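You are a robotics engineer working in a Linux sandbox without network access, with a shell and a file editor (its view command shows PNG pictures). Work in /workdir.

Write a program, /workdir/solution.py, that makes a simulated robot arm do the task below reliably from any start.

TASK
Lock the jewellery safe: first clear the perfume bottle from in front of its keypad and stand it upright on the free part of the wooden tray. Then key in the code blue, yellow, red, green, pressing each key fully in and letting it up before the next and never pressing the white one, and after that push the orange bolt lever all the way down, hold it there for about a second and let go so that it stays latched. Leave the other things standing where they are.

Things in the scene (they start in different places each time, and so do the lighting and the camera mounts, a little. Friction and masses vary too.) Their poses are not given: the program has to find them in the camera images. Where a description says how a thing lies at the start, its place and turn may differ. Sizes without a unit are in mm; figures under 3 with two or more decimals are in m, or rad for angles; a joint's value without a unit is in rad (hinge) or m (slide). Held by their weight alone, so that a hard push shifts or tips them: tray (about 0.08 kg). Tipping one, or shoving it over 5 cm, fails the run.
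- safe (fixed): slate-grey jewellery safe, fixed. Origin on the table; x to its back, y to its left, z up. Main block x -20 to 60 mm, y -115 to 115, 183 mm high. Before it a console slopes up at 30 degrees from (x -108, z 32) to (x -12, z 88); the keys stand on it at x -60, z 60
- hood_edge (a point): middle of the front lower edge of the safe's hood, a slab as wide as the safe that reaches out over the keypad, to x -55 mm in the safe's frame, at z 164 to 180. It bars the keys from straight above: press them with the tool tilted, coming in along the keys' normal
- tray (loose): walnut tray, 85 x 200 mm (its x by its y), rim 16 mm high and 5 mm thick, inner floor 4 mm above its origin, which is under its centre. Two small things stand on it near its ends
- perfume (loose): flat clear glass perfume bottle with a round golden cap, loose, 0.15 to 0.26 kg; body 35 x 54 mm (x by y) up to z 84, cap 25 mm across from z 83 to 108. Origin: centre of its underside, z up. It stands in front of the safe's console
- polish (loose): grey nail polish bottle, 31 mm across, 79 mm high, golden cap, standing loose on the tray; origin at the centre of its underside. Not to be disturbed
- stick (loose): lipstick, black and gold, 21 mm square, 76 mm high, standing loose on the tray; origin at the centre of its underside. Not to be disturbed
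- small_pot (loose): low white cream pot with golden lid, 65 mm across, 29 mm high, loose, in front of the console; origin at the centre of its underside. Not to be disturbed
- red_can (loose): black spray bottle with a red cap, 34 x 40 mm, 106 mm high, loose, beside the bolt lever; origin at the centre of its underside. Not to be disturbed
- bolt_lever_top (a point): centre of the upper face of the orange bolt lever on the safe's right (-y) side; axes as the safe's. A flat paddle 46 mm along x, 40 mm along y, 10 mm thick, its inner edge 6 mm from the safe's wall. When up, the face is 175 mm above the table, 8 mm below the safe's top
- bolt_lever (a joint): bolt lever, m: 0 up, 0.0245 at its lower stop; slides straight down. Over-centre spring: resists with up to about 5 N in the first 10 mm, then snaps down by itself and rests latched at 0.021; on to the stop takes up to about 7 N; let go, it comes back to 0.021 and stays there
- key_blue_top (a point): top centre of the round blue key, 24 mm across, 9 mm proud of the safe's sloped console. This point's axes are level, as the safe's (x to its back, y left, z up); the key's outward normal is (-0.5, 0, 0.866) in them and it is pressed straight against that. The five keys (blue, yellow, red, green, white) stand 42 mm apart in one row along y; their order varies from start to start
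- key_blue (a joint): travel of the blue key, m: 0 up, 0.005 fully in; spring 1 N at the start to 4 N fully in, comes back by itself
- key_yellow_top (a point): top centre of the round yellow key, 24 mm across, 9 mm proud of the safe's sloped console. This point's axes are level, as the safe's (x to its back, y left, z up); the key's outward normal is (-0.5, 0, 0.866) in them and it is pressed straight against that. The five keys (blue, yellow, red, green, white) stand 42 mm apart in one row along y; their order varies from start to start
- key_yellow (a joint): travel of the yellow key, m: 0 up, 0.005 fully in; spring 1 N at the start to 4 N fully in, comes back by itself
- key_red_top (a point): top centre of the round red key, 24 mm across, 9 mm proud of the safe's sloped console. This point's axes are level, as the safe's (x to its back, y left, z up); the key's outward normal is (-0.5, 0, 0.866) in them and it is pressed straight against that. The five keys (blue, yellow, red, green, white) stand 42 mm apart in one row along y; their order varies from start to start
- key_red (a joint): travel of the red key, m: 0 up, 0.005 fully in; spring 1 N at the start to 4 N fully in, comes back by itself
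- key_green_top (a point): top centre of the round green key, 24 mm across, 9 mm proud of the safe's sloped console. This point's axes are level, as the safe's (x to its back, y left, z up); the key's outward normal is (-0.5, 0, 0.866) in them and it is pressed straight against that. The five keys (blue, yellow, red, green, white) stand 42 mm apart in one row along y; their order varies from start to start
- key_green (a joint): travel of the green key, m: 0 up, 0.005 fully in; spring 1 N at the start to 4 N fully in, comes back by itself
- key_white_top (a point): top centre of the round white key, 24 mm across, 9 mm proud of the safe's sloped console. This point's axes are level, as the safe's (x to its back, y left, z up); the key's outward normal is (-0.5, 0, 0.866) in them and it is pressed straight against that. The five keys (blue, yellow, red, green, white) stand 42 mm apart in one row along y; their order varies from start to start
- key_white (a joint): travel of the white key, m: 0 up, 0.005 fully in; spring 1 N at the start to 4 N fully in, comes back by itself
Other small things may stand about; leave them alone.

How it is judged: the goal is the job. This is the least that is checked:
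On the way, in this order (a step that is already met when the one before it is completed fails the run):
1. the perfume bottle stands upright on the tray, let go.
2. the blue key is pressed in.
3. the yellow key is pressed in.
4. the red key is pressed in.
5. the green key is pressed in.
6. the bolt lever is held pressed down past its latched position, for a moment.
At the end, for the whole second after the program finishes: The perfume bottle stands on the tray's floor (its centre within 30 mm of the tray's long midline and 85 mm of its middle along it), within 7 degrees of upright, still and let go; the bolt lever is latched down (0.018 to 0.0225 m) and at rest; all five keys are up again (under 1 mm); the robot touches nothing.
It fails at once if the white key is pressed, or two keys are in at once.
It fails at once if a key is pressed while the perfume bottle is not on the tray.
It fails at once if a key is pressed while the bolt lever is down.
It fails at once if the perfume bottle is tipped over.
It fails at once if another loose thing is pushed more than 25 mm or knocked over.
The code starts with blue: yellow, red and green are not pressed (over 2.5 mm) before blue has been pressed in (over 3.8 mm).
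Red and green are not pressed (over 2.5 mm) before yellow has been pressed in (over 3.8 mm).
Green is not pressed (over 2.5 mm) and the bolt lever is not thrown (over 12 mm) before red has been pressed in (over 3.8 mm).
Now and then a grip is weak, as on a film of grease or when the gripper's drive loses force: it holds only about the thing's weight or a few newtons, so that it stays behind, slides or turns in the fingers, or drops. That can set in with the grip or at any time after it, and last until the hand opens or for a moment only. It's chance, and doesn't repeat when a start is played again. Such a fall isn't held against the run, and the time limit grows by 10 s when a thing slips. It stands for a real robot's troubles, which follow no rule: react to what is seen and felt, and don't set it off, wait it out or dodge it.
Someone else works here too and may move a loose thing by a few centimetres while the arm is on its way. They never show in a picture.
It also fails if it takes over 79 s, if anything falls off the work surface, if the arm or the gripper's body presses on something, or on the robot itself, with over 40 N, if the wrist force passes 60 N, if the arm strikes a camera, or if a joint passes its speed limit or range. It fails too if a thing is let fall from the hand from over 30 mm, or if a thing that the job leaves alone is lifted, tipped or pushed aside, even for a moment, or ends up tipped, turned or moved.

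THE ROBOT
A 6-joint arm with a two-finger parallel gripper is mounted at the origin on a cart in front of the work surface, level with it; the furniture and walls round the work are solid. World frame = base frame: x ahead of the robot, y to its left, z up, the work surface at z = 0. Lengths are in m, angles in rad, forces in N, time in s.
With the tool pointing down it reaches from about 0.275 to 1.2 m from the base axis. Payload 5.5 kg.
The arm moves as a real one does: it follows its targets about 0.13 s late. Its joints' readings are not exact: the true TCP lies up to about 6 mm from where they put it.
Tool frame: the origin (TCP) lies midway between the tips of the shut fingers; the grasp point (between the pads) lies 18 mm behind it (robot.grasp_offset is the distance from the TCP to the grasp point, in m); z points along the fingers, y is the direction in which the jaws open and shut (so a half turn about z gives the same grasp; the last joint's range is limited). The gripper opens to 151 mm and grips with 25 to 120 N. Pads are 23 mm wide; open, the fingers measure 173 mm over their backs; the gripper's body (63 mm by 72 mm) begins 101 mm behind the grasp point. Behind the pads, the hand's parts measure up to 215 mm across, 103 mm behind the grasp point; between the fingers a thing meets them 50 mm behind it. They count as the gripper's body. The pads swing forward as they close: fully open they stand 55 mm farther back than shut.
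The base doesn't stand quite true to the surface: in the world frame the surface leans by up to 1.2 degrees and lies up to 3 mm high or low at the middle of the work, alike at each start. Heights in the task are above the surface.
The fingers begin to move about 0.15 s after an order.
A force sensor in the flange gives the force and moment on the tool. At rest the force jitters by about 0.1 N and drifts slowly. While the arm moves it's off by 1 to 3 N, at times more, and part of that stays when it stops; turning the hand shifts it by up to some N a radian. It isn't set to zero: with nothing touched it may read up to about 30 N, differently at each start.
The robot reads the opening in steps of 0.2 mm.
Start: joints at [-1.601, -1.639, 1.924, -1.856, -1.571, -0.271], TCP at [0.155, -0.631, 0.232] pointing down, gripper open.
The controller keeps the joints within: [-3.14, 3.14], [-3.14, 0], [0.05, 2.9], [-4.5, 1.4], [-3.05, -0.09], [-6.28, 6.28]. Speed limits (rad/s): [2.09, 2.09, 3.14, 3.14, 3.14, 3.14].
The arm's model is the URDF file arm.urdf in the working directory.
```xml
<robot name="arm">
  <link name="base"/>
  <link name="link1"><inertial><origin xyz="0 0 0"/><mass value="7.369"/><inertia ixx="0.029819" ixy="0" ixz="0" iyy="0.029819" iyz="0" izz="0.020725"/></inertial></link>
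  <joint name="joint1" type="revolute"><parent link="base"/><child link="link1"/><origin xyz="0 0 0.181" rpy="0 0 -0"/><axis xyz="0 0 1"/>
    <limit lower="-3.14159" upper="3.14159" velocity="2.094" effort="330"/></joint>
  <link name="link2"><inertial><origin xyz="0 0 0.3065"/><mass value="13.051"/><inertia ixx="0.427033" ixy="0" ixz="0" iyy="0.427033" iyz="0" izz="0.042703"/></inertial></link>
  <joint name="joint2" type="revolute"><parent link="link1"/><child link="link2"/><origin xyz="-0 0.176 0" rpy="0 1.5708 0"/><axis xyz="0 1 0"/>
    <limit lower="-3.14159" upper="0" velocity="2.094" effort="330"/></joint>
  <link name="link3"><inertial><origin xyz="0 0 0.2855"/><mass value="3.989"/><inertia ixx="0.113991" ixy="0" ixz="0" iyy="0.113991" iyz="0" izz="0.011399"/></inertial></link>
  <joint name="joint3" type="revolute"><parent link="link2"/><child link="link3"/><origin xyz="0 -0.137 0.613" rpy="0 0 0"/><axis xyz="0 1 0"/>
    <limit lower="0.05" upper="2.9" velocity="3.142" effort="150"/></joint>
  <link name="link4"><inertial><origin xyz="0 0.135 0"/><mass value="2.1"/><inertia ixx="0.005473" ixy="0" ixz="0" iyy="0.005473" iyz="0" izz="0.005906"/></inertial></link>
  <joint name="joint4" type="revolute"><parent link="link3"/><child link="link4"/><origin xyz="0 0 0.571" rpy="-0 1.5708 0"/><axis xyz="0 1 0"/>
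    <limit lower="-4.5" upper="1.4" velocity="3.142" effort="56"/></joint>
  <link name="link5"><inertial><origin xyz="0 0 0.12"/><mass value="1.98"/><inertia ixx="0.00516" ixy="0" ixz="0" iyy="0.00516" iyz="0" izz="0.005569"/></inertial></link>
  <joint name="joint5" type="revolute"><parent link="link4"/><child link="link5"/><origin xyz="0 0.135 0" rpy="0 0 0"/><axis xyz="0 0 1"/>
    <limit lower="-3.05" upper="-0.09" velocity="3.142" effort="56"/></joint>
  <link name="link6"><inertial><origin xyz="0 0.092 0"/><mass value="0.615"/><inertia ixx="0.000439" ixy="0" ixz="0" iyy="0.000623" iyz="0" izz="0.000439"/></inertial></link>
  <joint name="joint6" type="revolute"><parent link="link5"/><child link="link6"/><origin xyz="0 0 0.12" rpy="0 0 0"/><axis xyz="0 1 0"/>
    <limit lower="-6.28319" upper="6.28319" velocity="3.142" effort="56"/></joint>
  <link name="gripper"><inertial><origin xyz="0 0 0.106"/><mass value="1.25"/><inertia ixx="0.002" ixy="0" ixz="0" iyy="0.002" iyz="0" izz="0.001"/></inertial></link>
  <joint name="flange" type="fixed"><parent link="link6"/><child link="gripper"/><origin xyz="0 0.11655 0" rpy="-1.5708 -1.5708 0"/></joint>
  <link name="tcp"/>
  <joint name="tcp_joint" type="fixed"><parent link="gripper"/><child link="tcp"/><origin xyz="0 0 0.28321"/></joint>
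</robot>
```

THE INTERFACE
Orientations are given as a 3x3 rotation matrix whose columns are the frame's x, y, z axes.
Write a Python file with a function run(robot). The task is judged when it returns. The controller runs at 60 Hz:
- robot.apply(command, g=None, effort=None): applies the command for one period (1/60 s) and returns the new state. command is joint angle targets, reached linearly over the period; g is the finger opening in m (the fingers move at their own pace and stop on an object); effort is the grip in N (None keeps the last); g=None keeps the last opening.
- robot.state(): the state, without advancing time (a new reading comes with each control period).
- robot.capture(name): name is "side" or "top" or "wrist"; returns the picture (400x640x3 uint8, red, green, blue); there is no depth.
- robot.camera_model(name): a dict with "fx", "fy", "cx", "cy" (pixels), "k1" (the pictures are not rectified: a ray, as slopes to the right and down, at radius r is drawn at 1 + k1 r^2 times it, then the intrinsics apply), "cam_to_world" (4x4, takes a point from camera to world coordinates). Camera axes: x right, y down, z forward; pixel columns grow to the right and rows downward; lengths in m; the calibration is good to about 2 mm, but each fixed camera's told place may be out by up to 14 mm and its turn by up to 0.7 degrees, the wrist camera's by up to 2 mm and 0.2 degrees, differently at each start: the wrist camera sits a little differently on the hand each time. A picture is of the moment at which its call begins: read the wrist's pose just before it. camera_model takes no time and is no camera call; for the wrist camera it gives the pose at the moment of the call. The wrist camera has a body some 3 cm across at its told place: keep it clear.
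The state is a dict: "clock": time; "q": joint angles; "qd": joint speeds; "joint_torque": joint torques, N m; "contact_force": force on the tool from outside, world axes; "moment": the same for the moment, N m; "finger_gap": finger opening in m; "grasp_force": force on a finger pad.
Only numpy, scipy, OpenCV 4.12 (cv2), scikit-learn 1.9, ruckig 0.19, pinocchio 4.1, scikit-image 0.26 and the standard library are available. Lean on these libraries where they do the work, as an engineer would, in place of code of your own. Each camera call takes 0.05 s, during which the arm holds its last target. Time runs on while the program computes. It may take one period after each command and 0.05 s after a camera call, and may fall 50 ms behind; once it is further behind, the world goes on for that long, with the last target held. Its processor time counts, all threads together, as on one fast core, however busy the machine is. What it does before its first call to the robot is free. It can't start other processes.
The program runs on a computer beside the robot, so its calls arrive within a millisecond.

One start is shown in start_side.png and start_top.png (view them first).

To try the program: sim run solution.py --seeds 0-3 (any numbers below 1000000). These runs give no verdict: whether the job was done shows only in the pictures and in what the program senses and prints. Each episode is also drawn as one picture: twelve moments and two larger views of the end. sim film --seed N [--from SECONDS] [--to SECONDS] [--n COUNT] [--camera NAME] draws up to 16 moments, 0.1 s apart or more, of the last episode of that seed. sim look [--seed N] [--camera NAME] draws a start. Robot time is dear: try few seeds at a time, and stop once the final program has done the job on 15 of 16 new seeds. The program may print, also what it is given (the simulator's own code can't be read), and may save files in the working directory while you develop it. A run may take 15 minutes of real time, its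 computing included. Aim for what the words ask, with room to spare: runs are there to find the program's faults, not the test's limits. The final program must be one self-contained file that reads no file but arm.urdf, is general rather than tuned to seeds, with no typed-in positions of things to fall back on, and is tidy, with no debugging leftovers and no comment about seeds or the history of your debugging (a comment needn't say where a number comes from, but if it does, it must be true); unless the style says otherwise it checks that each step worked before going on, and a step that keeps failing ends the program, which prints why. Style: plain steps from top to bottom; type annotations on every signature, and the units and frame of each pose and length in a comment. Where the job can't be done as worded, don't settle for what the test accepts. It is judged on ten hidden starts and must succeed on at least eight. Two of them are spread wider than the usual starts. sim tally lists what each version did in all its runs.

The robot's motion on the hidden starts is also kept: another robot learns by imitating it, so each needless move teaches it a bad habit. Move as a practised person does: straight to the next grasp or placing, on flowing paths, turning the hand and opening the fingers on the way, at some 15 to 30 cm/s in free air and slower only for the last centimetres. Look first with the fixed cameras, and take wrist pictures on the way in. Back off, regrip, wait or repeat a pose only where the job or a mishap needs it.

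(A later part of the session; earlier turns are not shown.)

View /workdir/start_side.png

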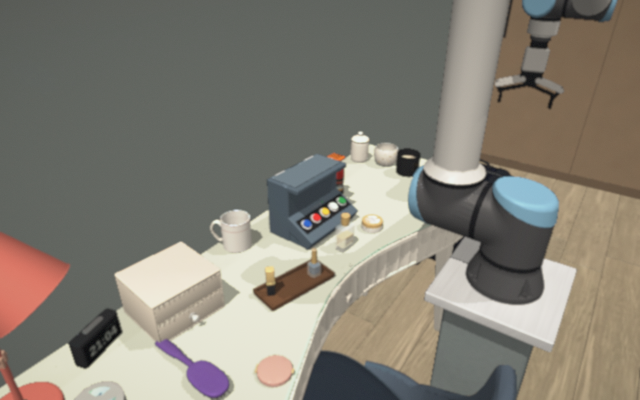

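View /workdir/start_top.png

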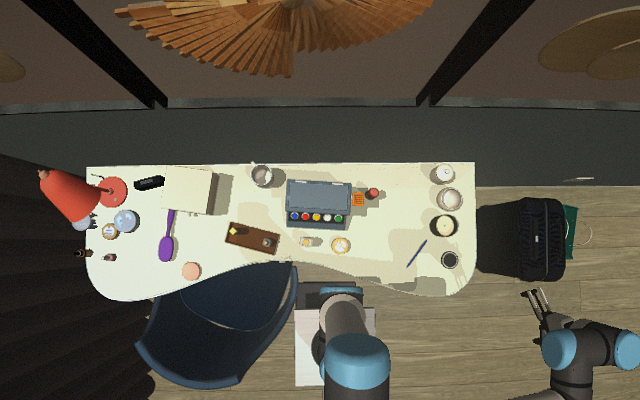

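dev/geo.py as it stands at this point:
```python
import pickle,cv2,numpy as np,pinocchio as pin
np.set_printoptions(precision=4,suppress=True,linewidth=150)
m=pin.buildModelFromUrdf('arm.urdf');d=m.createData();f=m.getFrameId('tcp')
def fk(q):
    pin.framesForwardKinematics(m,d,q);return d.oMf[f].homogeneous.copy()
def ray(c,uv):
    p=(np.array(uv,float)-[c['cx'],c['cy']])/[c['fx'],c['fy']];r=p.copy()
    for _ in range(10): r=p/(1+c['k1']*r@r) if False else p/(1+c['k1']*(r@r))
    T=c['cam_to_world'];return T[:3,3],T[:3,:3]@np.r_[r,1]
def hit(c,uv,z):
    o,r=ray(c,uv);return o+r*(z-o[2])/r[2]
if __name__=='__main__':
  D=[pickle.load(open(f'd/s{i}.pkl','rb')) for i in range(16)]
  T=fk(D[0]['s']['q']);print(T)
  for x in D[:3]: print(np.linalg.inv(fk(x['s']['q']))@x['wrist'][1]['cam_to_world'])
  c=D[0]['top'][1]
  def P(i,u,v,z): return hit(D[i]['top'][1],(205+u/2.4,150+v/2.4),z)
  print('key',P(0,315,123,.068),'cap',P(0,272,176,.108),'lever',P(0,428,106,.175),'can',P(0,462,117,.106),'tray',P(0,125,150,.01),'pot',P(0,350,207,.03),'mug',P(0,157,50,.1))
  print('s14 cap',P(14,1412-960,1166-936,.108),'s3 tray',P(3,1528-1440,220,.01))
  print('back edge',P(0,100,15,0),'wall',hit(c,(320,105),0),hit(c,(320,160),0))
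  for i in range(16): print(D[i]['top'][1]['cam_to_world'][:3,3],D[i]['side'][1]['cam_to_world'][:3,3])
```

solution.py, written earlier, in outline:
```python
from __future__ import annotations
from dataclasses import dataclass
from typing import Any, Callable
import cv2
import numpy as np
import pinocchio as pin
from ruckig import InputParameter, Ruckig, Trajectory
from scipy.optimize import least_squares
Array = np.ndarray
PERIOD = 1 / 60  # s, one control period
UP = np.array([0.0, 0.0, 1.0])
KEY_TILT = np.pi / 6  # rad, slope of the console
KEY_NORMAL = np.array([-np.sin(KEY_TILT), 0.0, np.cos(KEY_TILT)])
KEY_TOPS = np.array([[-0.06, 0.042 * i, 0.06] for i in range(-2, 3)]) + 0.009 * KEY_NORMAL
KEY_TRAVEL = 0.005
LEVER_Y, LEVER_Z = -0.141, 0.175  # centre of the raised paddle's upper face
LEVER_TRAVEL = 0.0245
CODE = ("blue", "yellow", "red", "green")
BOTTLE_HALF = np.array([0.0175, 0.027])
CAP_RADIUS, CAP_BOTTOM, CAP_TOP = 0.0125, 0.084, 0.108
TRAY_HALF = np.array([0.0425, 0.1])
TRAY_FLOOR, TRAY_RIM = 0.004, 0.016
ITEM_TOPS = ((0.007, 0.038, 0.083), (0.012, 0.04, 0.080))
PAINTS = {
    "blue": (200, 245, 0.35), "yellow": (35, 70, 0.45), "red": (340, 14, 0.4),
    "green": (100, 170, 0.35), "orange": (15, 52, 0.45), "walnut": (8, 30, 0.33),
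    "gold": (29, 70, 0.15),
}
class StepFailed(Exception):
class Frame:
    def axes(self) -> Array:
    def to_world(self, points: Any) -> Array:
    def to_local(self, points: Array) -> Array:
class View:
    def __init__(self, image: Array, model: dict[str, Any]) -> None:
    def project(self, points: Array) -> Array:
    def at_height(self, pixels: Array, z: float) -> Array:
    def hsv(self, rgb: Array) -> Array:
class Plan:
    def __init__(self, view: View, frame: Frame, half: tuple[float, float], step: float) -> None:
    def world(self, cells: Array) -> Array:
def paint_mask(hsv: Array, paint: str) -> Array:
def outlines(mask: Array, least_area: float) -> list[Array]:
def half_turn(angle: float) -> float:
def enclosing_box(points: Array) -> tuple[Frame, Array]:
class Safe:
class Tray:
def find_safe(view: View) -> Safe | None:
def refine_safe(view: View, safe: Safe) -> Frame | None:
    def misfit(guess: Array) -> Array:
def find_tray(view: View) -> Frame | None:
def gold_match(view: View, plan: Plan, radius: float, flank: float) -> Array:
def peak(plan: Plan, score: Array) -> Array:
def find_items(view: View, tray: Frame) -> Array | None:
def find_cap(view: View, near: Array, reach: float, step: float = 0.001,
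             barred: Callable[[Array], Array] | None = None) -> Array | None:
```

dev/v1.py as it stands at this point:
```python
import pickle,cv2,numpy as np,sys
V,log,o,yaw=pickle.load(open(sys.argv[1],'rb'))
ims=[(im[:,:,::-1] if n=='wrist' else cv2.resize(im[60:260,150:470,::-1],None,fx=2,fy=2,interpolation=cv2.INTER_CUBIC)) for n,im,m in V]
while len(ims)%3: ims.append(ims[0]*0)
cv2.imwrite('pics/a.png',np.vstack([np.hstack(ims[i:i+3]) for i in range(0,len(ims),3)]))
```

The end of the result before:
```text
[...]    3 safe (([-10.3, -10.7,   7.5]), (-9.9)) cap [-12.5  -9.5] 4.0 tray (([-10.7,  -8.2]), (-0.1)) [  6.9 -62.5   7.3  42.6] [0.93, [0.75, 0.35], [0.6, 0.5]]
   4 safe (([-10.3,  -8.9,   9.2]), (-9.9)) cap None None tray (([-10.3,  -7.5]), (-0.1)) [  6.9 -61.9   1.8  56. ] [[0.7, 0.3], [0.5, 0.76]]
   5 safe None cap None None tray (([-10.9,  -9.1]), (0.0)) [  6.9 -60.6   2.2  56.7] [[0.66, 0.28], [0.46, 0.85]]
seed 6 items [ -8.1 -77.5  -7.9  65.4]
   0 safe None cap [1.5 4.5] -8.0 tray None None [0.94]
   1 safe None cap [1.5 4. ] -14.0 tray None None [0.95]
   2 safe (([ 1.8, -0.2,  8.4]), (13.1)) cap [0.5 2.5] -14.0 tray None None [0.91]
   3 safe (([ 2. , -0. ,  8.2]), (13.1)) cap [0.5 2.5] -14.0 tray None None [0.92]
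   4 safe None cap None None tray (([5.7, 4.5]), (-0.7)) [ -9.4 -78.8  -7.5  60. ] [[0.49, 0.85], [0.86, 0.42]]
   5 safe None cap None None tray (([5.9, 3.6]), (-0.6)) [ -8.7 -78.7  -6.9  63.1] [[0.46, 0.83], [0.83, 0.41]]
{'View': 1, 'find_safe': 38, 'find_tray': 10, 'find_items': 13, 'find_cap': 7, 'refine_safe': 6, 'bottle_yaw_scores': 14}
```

```bash
cd /workdir; python - <<'E'
s=open('solution.py').read()
s='\n'.join(l for l in s.split('\n') if 'DBG' not in l)
s+='''

# ------------------------------------------------------------------ moving the arm

def hand_pose(point: Array, yaw: float, tilt: float = 0.0) -> Array:
    return np.r_[point, yaw, tilt]


class Arm:
    """Moves the hand in straight jerk-limited strokes; strokes that overlap blend into a curve."""

    def __init__(self, robot: Any) -> None:
        self.model = pin.buildModelFromUrdf("arm.urdf")
        self.data = self.model.createData()
        self.tcp = self.model.getFrameId("tcp")
        self.robot = robot
        self.state = robot.state()
        self.joints = np.array(self.state["q"])  # rad, last command
        start = self.placement(self.joints)
        heading = np.arctan2(start.rotation[1, 0], start.rotation[0, 0])
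        self.goal = hand_pose(start.translation, heading)  # where the strokes end
        self.strokes: list[tuple[float, Trajectory, Array]] = []  # start time, progress, change
        self.time = 0.0  # s, the strokes' clock
        self.opening: float | None = None  # m
        self.forces = [np.array(self.state["contact_force"])]  # N, world, the last few readings

    def placement(self, joints: Array) -> pin.SE3:
        pin.framesForwardKinematics(self.model, self.data, joints)
        return self.data.oMf[self.tcp].copy()

    def solve(self, pose: Array) -> Array:
        """Joint angles for a hand pose close to the last command."""
        wanted = pin.SE3(pin.rpy.rpyToMatrix(np.pi, -pose[4], pose[3]), pose[:3].copy())
        joints = self.joints.copy()
        for _ in range(3):
            error = pin.log6(self.placement(joints).actInv(wanted)).vector
            jacobian = pin.computeFrameJacobian(self.model, self.data, joints, self.tcp)
            joints += np.linalg.solve(jacobian, error)
        return joints

    @property
    def position(self) -> Array:
        """The TCP (m, world) by the joints' readings."""
        return self.placement(np.array(self.state["q"])).translation

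    @property
    def force(self) -> Array:
        """Outside force (N, world), averaged over the last few periods; not zeroed."""
        return np.mean(self.forces, axis=0)

    @property
    def remaining(self) -> float:
        """Time (s) until all strokes have ended."""
        return max((t + path.duration - self.time for t, path, _ in self.strokes), default=0.0)

    def target(self, time: float) -> Array:
        return self.goal - sum(change * (1 - path.at_time(min(time - t, path.duration))[0][0])
                               for t, path, change in self.strokes)

    def glide(self, pose: Array, speed: float = FAST) -> None:
        """Start a stroke from the end of the earlier ones to pose, at up to speed (m/s)."""
        change = pose - self.goal
        length = max(np.linalg.norm(change[:3]), 0.25 * np.abs(change[3:]).max(), 1e-5)
        order, path = InputParameter(1), Trajectory(1)
        order.current_position, order.target_position = [0.0], [1.0]
        order.max_velocity = [speed / length]
        order.max_acceleration = [ACCELERATION / length]
        order.max_jerk = [JERK / length]
        Ruckig(1).calculate(order, path)
        self.strokes = [s for s in self.strokes if s[0] + s[1].duration > self.time]
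        self.strokes.append((self.time, path, change))
        self.goal = pose.copy()

    def glide_by(self, shift: Array, speed: float = FAST) -> None:
        self.glide(self.goal + np.r_[shift, 0.0, 0.0], speed)

    def halt(self) -> None:
        self.goal, self.strokes = self.target(self.time), []

    def step(self, advance: float = PERIOD) -> None:
        """One control period, in which the strokes advance (s) as far as joint speeds allow."""
        joints = self.solve(self.target(self.time + advance))
        excess = np.max(np.abs(joints - self.joints) / (0.7 * self.model.velocityLimit * PERIOD))
        if excess > 1:
            advance /= excess
            joints = self.solve(self.target(self.time + advance))
        self.time, self.joints = self.time + advance, joints
        self.state = self.robot.apply(joints, self.opening, GRIP_FORCE)
        self.forces = self.forces[-2:] + [np.array(self.state["contact_force"])]

    def follow(self, lead: float = 0.0, stop: Callable[[], bool] | None = None) -> bool:
        """Move on until lead (s) before the strokes end. If stop() comes true: halt, return True."""
        while self.remaining > lead:
            self.step()
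            if stop is not None and stop():
                self.halt()
                return True
        return False

    def wait(self, seconds: float, until: Callable[[], bool] | None = None) -> None:
        for _ in range(round(seconds / PERIOD)):
            self.step()
            if until is not None and until():
                return

    def feeler(self, direction: Array, force: float) -> Callable[[], bool]:
        """A test for whether the force along direction has grown by force (N) from now."""
        zero = self.force
        return lambda: (self.forces[-1] - zero) @ direction > force

    def look(self, camera: str = "wrist") -> View:
        """Take a picture. The target runs a little ahead first, so the hand glides through it."""
        moving = self.remaining > 0
        if moving:
            self.step(PERIOD + CAMERA_TIME / 2)
        model = self.robot.camera_model(camera)
        view = View(self.robot.capture(camera), model)
        self.time += CAMERA_TIME / 2 * moving
        return view


# ------------------------------------------------------------------ the job

def run(robot: Any) -> None:
    arm = Arm(robot)
    top = arm.look("top")
    safe = find_safe(top)
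    frame = find_tray(top)
    tray = Tray(frame, find_items(top, frame))
    cap = find_cap(top, safe.frame.to_world([-0.17, 0, CAP_TOP]), 0.13, 0.002,
        lambda P: (safe.frame.to_local(P)[..., 0] > -0.115) | (np.abs(frame.to_local(P)[..., :2]) < TRAY_HALF).all(-1))
    cap0 = cap.copy()
    yaw = safe.frame.yaw
    arm.opening = 0.06
    arm.glide(hand_pose(cap + 0.085 * UP, yaw))
    arm.follow(0.55)
    c = find_cap(arm.look(), cap, 0.07); print('cap', c); cap = c
    arm.glide(hand_pose(cap + 0.025 * UP, yaw), 0.15)
    arm.follow(0.3)
    v = arm.look(); c = find_cap(v, cap, 0.07); print('cap', c); cap = c
    f = refine_safe(v, safe); print('safe', f)
    Y = np.radians(np.arange(-90, 90, 3.)); by = Y[bottle_yaw_scores(v, cap, Y).argmax()]; print('yaw', by)
    arm.glide(hand_pose(cap - 0.015 * UP, yaw), 0.08)
    arm.follow(0.05)
    c = find_cap(arm.look(), cap, 0.03); print('cap', c)
    arm.opening = 0.0
    arm.wait(1.0, lambda: arm.state['grasp_force'] > 25)
    arm.wait(0.1)
    print('grasp', arm.state['finger_gap'], arm.state['grasp_force'], arm.force)
    arm.look()
    gz = arm.goal[2]
    arm.glide_by(0.11 * UP)
    arm.follow(0.55)
    def spot(t):
        p = t.frame.to_world([0, t.items[:, 1].mean(), gz + 0.11]); return hand_pose(p, yaw + half_turn(t.frame.yaw - by))
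    tray.frame.origin += cap - cap0
    arm.glide(spot(tray), 0.22)
    for lead in (0.65, 0.3):
        arm.follow(lead)
        v = arm.look(); f = find_tray(v); it = f and find_items(v, f); print('tray', f, it)
        if f: tray.frame = f
        if it is not None: tray.items = it
        arm.glide(spot(tray))
    arm.glide_by(-0.094 * UP, 0.2)
    arm.follow(0.1)
    arm.glide_by(-0.03 * UP, 0.02)
    print('touch', arm.follow(0, arm.feeler(UP, 6)), arm.position, gz)
    arm.opening = 0.05
    arm.wait(1, lambda: arm.state['finger_gap'] > 0.036)
    here = arm.position.copy()
    arm.glide_by(0.06 * UP)
    arm.follow(0.3)
    print('placed', find_cap(arm.look(), np.r_[here[:2], 0.112], 0.03), here)
    F = safe.frame
    arm.glide(hand_pose(F.to_world(KEY_TOPS[safe.slots['blue']] + 0.11 * KEY_NORMAL), F.yaw, np.radians(20)))
    arm.wait(0.2)
    arm.opening = 0.0
    arm.follow(0.3)
    F = refine_safe(arm.look(), safe); print('safe', F)
    n = F.axes @ KEY_NORMAL
    for colour in CODE:
        key = F.to_world(KEY_TOPS[safe.slots[colour]])
        arm.glide(hand_pose(key + 0.015 * n, F.yaw, KEY_TILT), 0.2)
        arm.follow(0.0)
        arm.glide_by(-0.035 * n, 0.012)
        print(colour, arm.follow(0, arm.feeler(n, 10)), (arm.position - key) @ n, arm.state['clock'])
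        arm.wait(0.2)
        arm.glide(hand_pose(key + 0.015 * n, F.yaw, KEY_TILT), 0.2)
        arm.follow(0.1)
        arm.look()
    arm.glide(hand_pose(F.to_world([-0.11, KEY_TOPS[safe.slots['green']][1], 0.21]), F.yaw, KEY_TILT))
    arm.follow(0.4)
    lever = F.to_world([safe.lever_x, LEVER_Y - 0.003, LEVER_Z])
    arm.glide(hand_pose(lever + 0.035 * UP, F.yaw))
    arm.follow(0.55); arm.look()
    arm.follow(0.2)
    arm.glide_by(-0.025 * UP)
    arm.follow(0.1)
    arm.glide_by(-0.05 * UP, 0.015)
    print('lever', arm.follow(0, arm.feeler(UP, 13)), arm.position - lever, arm.state['clock'])
    arm.wait(1.0)
    arm.glide_by(0.06 * UP, 0.15)
    arm.follow(); arm.wait(0.1); arm.look()
'''
s=s.replace("UP = np","CAMERA_TIME = 0.05  # s, one camera call\nFAST, ACCELERATION, JERK = 0.28, 0.8, 5.0  # m/s, m/s^2, m/s^3 of the hand in free air\nGRIP_FORCE = 60.0  # N\nUP = np",1)
open('solution.py','w').write(s)
E
cat > dev/tail.py <<'E'


_run = run
def run(robot):
    import pickle, traceback
    np.set_printoptions(precision=4, suppress=True)
    class R:
        def __init__(s): s.L=[]; s.V=[]; s.grasp_offset=robot.grasp_offset
        def state(s): return robot.state()
        def camera_model(s,n): s.m=robot.camera_model(n); return s.m
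        def capture(s,n):
            t=robot.state()['clock']; im=robot.capture(n); s.V.append((n,im,s.m,t)); return im
        def apply(s,q,g=None,e=None):
            st=robot.apply(q,g,e); s.L.append((np.array(q),g,st)); return st
    r=R()
    try: _run(r)
    except Exception: print(traceback.format_exc())
    tag=str(int(abs(r.V[0][2]['cam_to_world'][0][3])*1e7)); print('tag',tag)
    pickle.dump((r.V,r.L),open(f'/workdir/d/r_{tag}.pkl','wb'))
E
cat > dev/go.sh <<'E'
cd /workdir; cat solution.py dev/tail.py > dev/rec.py; sim run dev/rec.py --seeds $1
E
cat > dev/show.py <<'E'
import sys,pickle;sys.path.insert(0,'.')
from solution import *
V,L=pickle.load(open(f'd/r_{sys.argv[1]}.pkl','rb'))
ims=[]
for n,im,m,t in V[1:]:
    im=cv2.resize(im[:300,:,::-1],None,fx=.75,fy=.75,interpolation=cv2.INTER_AREA);cv2.putText(im,'%.2f'%t,(4,16),0,.5,(255,0,0),1);ims.append(im)
ims+=[ims[0]*0]*(-len(ims)%4)
cv2.imwrite('pics/a.png',np.vstack([np.hstack(ims[i:i+4]) for i in range(0,len(ims),4)]))
E
cat > dev/trace.py <<'E'
import sys,pickle;sys.path.insert(0,'dev')
from geo import *
V,L=pickle.load(open(f'd/r_{sys.argv[1]}.pkl','rb'));a,b,k=float(sys.argv[2]),float(sys.argv[3]),int(sys.argv[4])
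np.set_printoptions(precision=1);F0=None
for q,g,s in L[::k]:
    if a<=s['clock']<=b:
        T=fk(s['q']);F0=s['contact_force'] if F0 is None else F0;F=s['contact_force']-F0
        print('%.2f'%s['clock'],T[:3,3]*1e3,'lead %.2f'%((fk(q)[:3,3]-T[:3,3])@T[:3,2]*1e3),'z %.2f'%(T[:3,3]@T[:3,2]*1e3),F@T[:3,:3],'%.1f %.0f'%(s['finger_gap']*1e3,s['grasp_force']))
E
sh dev/go.sh 0
```

```text
seed 0: stopped at 23.37 s: the force at the wrist passed 60 N (23.37 s)
  peaks (forces smoothed over 0.04 s; joint_speed as a share of its limit): {'wrist_N': 60.23, 'joint_speed': 0.36}
  printed:
    cap [0.4782 0.0938 0.108 ]
    cap [0.4772 0.0933 0.108 ]
    safe Frame(origin=array([0.6201, 0.0019, 0.0066]), yaw=np.float64(-0.3386747247444112))
    yaw -0.20943951023931956
    cap [0.477  0.0932 0.108 ]
    grasp 0.020791999999999998 60.489972084760666 [-3.743   8.8439 -6.9541]
    tray Frame(origin=array([0.5228, 0.3356, 0.    ]), yaw=np.float64(0.07972373292471802)) [[-0.0006 -0.0675  0.083 ]
     [-0.0052  0.064   0.08  ]]
    tray Frame(origin=array([0.5227, 0.3349, 0.    ]), yaw=np.float64(0.07973736498054773)) [[-0.     -0.0663  0.083 ]
     [-0.0058  0.0654  0.08  ]]
    touch True [0.5226 0.3345 0.0958] 0.09300000000000005
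    placed [0.5228 0.3333 0.112 ] [0.5228 0.3345 0.0937]
    safe Frame(origin=array([0.6204, 0.0024, 0.0063]), yaw=np.float64(-0.3399757566680113))
    blue True -0.004931280737990826 12.7833
    yellow True -0.005120919994958232 15.9667
    red True -0.004919755672563887 19.3333
    green True -0.005139102412143033 23.1333
seed 0 drawn, picture: /workdir/pics/film_26_0.png
1 run
```

```bash
cd /workdir; sed -i 's/    except Exception: print/    except BaseException: print/' dev/tail.py; ls d | grep r_; python - <<'E'
s=open('solution.py').read()
s=s.replace("        arm.wait(0.2)\n        arm.glide(hand_pose(key","        arm.goal[:3] = arm.position + 0.0003 * n\n        arm.glide(hand_pose(key")
s=s.replace("    arm.wait(1.0)\n","    arm.goal[:3] = arm.position + 0.0002 * UP\n    arm.wait(1.0)\n")
open('solution.py','w').write(s)
E
sh dev/go.sh 0; python dev/show.py 4345005
```

View /workdir/pics/a.png

```text
seed 0: ran (30.33 s)
  peaks (forces smoothed over 0.04 s; joint_speed as a share of its limit): {'wrist_N': 27.85, 'joint_speed': 0.5}
  printed:
    cap [0.4782 0.0938 0.108 ]
    cap [0.4772 0.0933 0.108 ]
    safe Frame(origin=array([0.6201, 0.0019, 0.0066]), yaw=np.float64(-0.3386747247444112))
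    yaw -0.20943951023931956
    cap [0.477  0.0932 0.108 ]
    grasp 0.020791999999999998 60.489972084760666 [-3.743   8.8439 -6.9541]
    tray Frame(origin=array([0.5228, 0.3356, 0.    ]), yaw=np.float64(0.07972377453660995)) [[-0.0006 -0.0675  0.083 ]
     [-0.0052  0.064   0.08  ]]
    tray Frame(origin=array([0.5227, 0.335 , 0.    ]), yaw=np.float64(0.07973740659243989)) [[-0.     -0.0663  0.083 ]
     [-0.0058  0.0654  0.08  ]]
    touch True [0.5226 0.3346 0.0965] 0.09300000000000005
    placed [0.5239 0.3344 0.112 ] [0.5229 0.3346 0.0946]
    safe Frame(origin=array([0.6204, 0.0023, 0.0062]), yaw=np.float64(-0.3399930564685793))
    blue True -0.004738665957037991 12.75
    yellow True -0.004949745546941227 15.7
    red True -0.0047406311936876964 18.8333
    green True -0.004948113960720247 22.4
    lever True [ 0.0001 -0.     -0.0229] 27.1333
    tag 4345005
seed 0 drawn, picture: /workdir/pics/film_27_0.png
1 run
```

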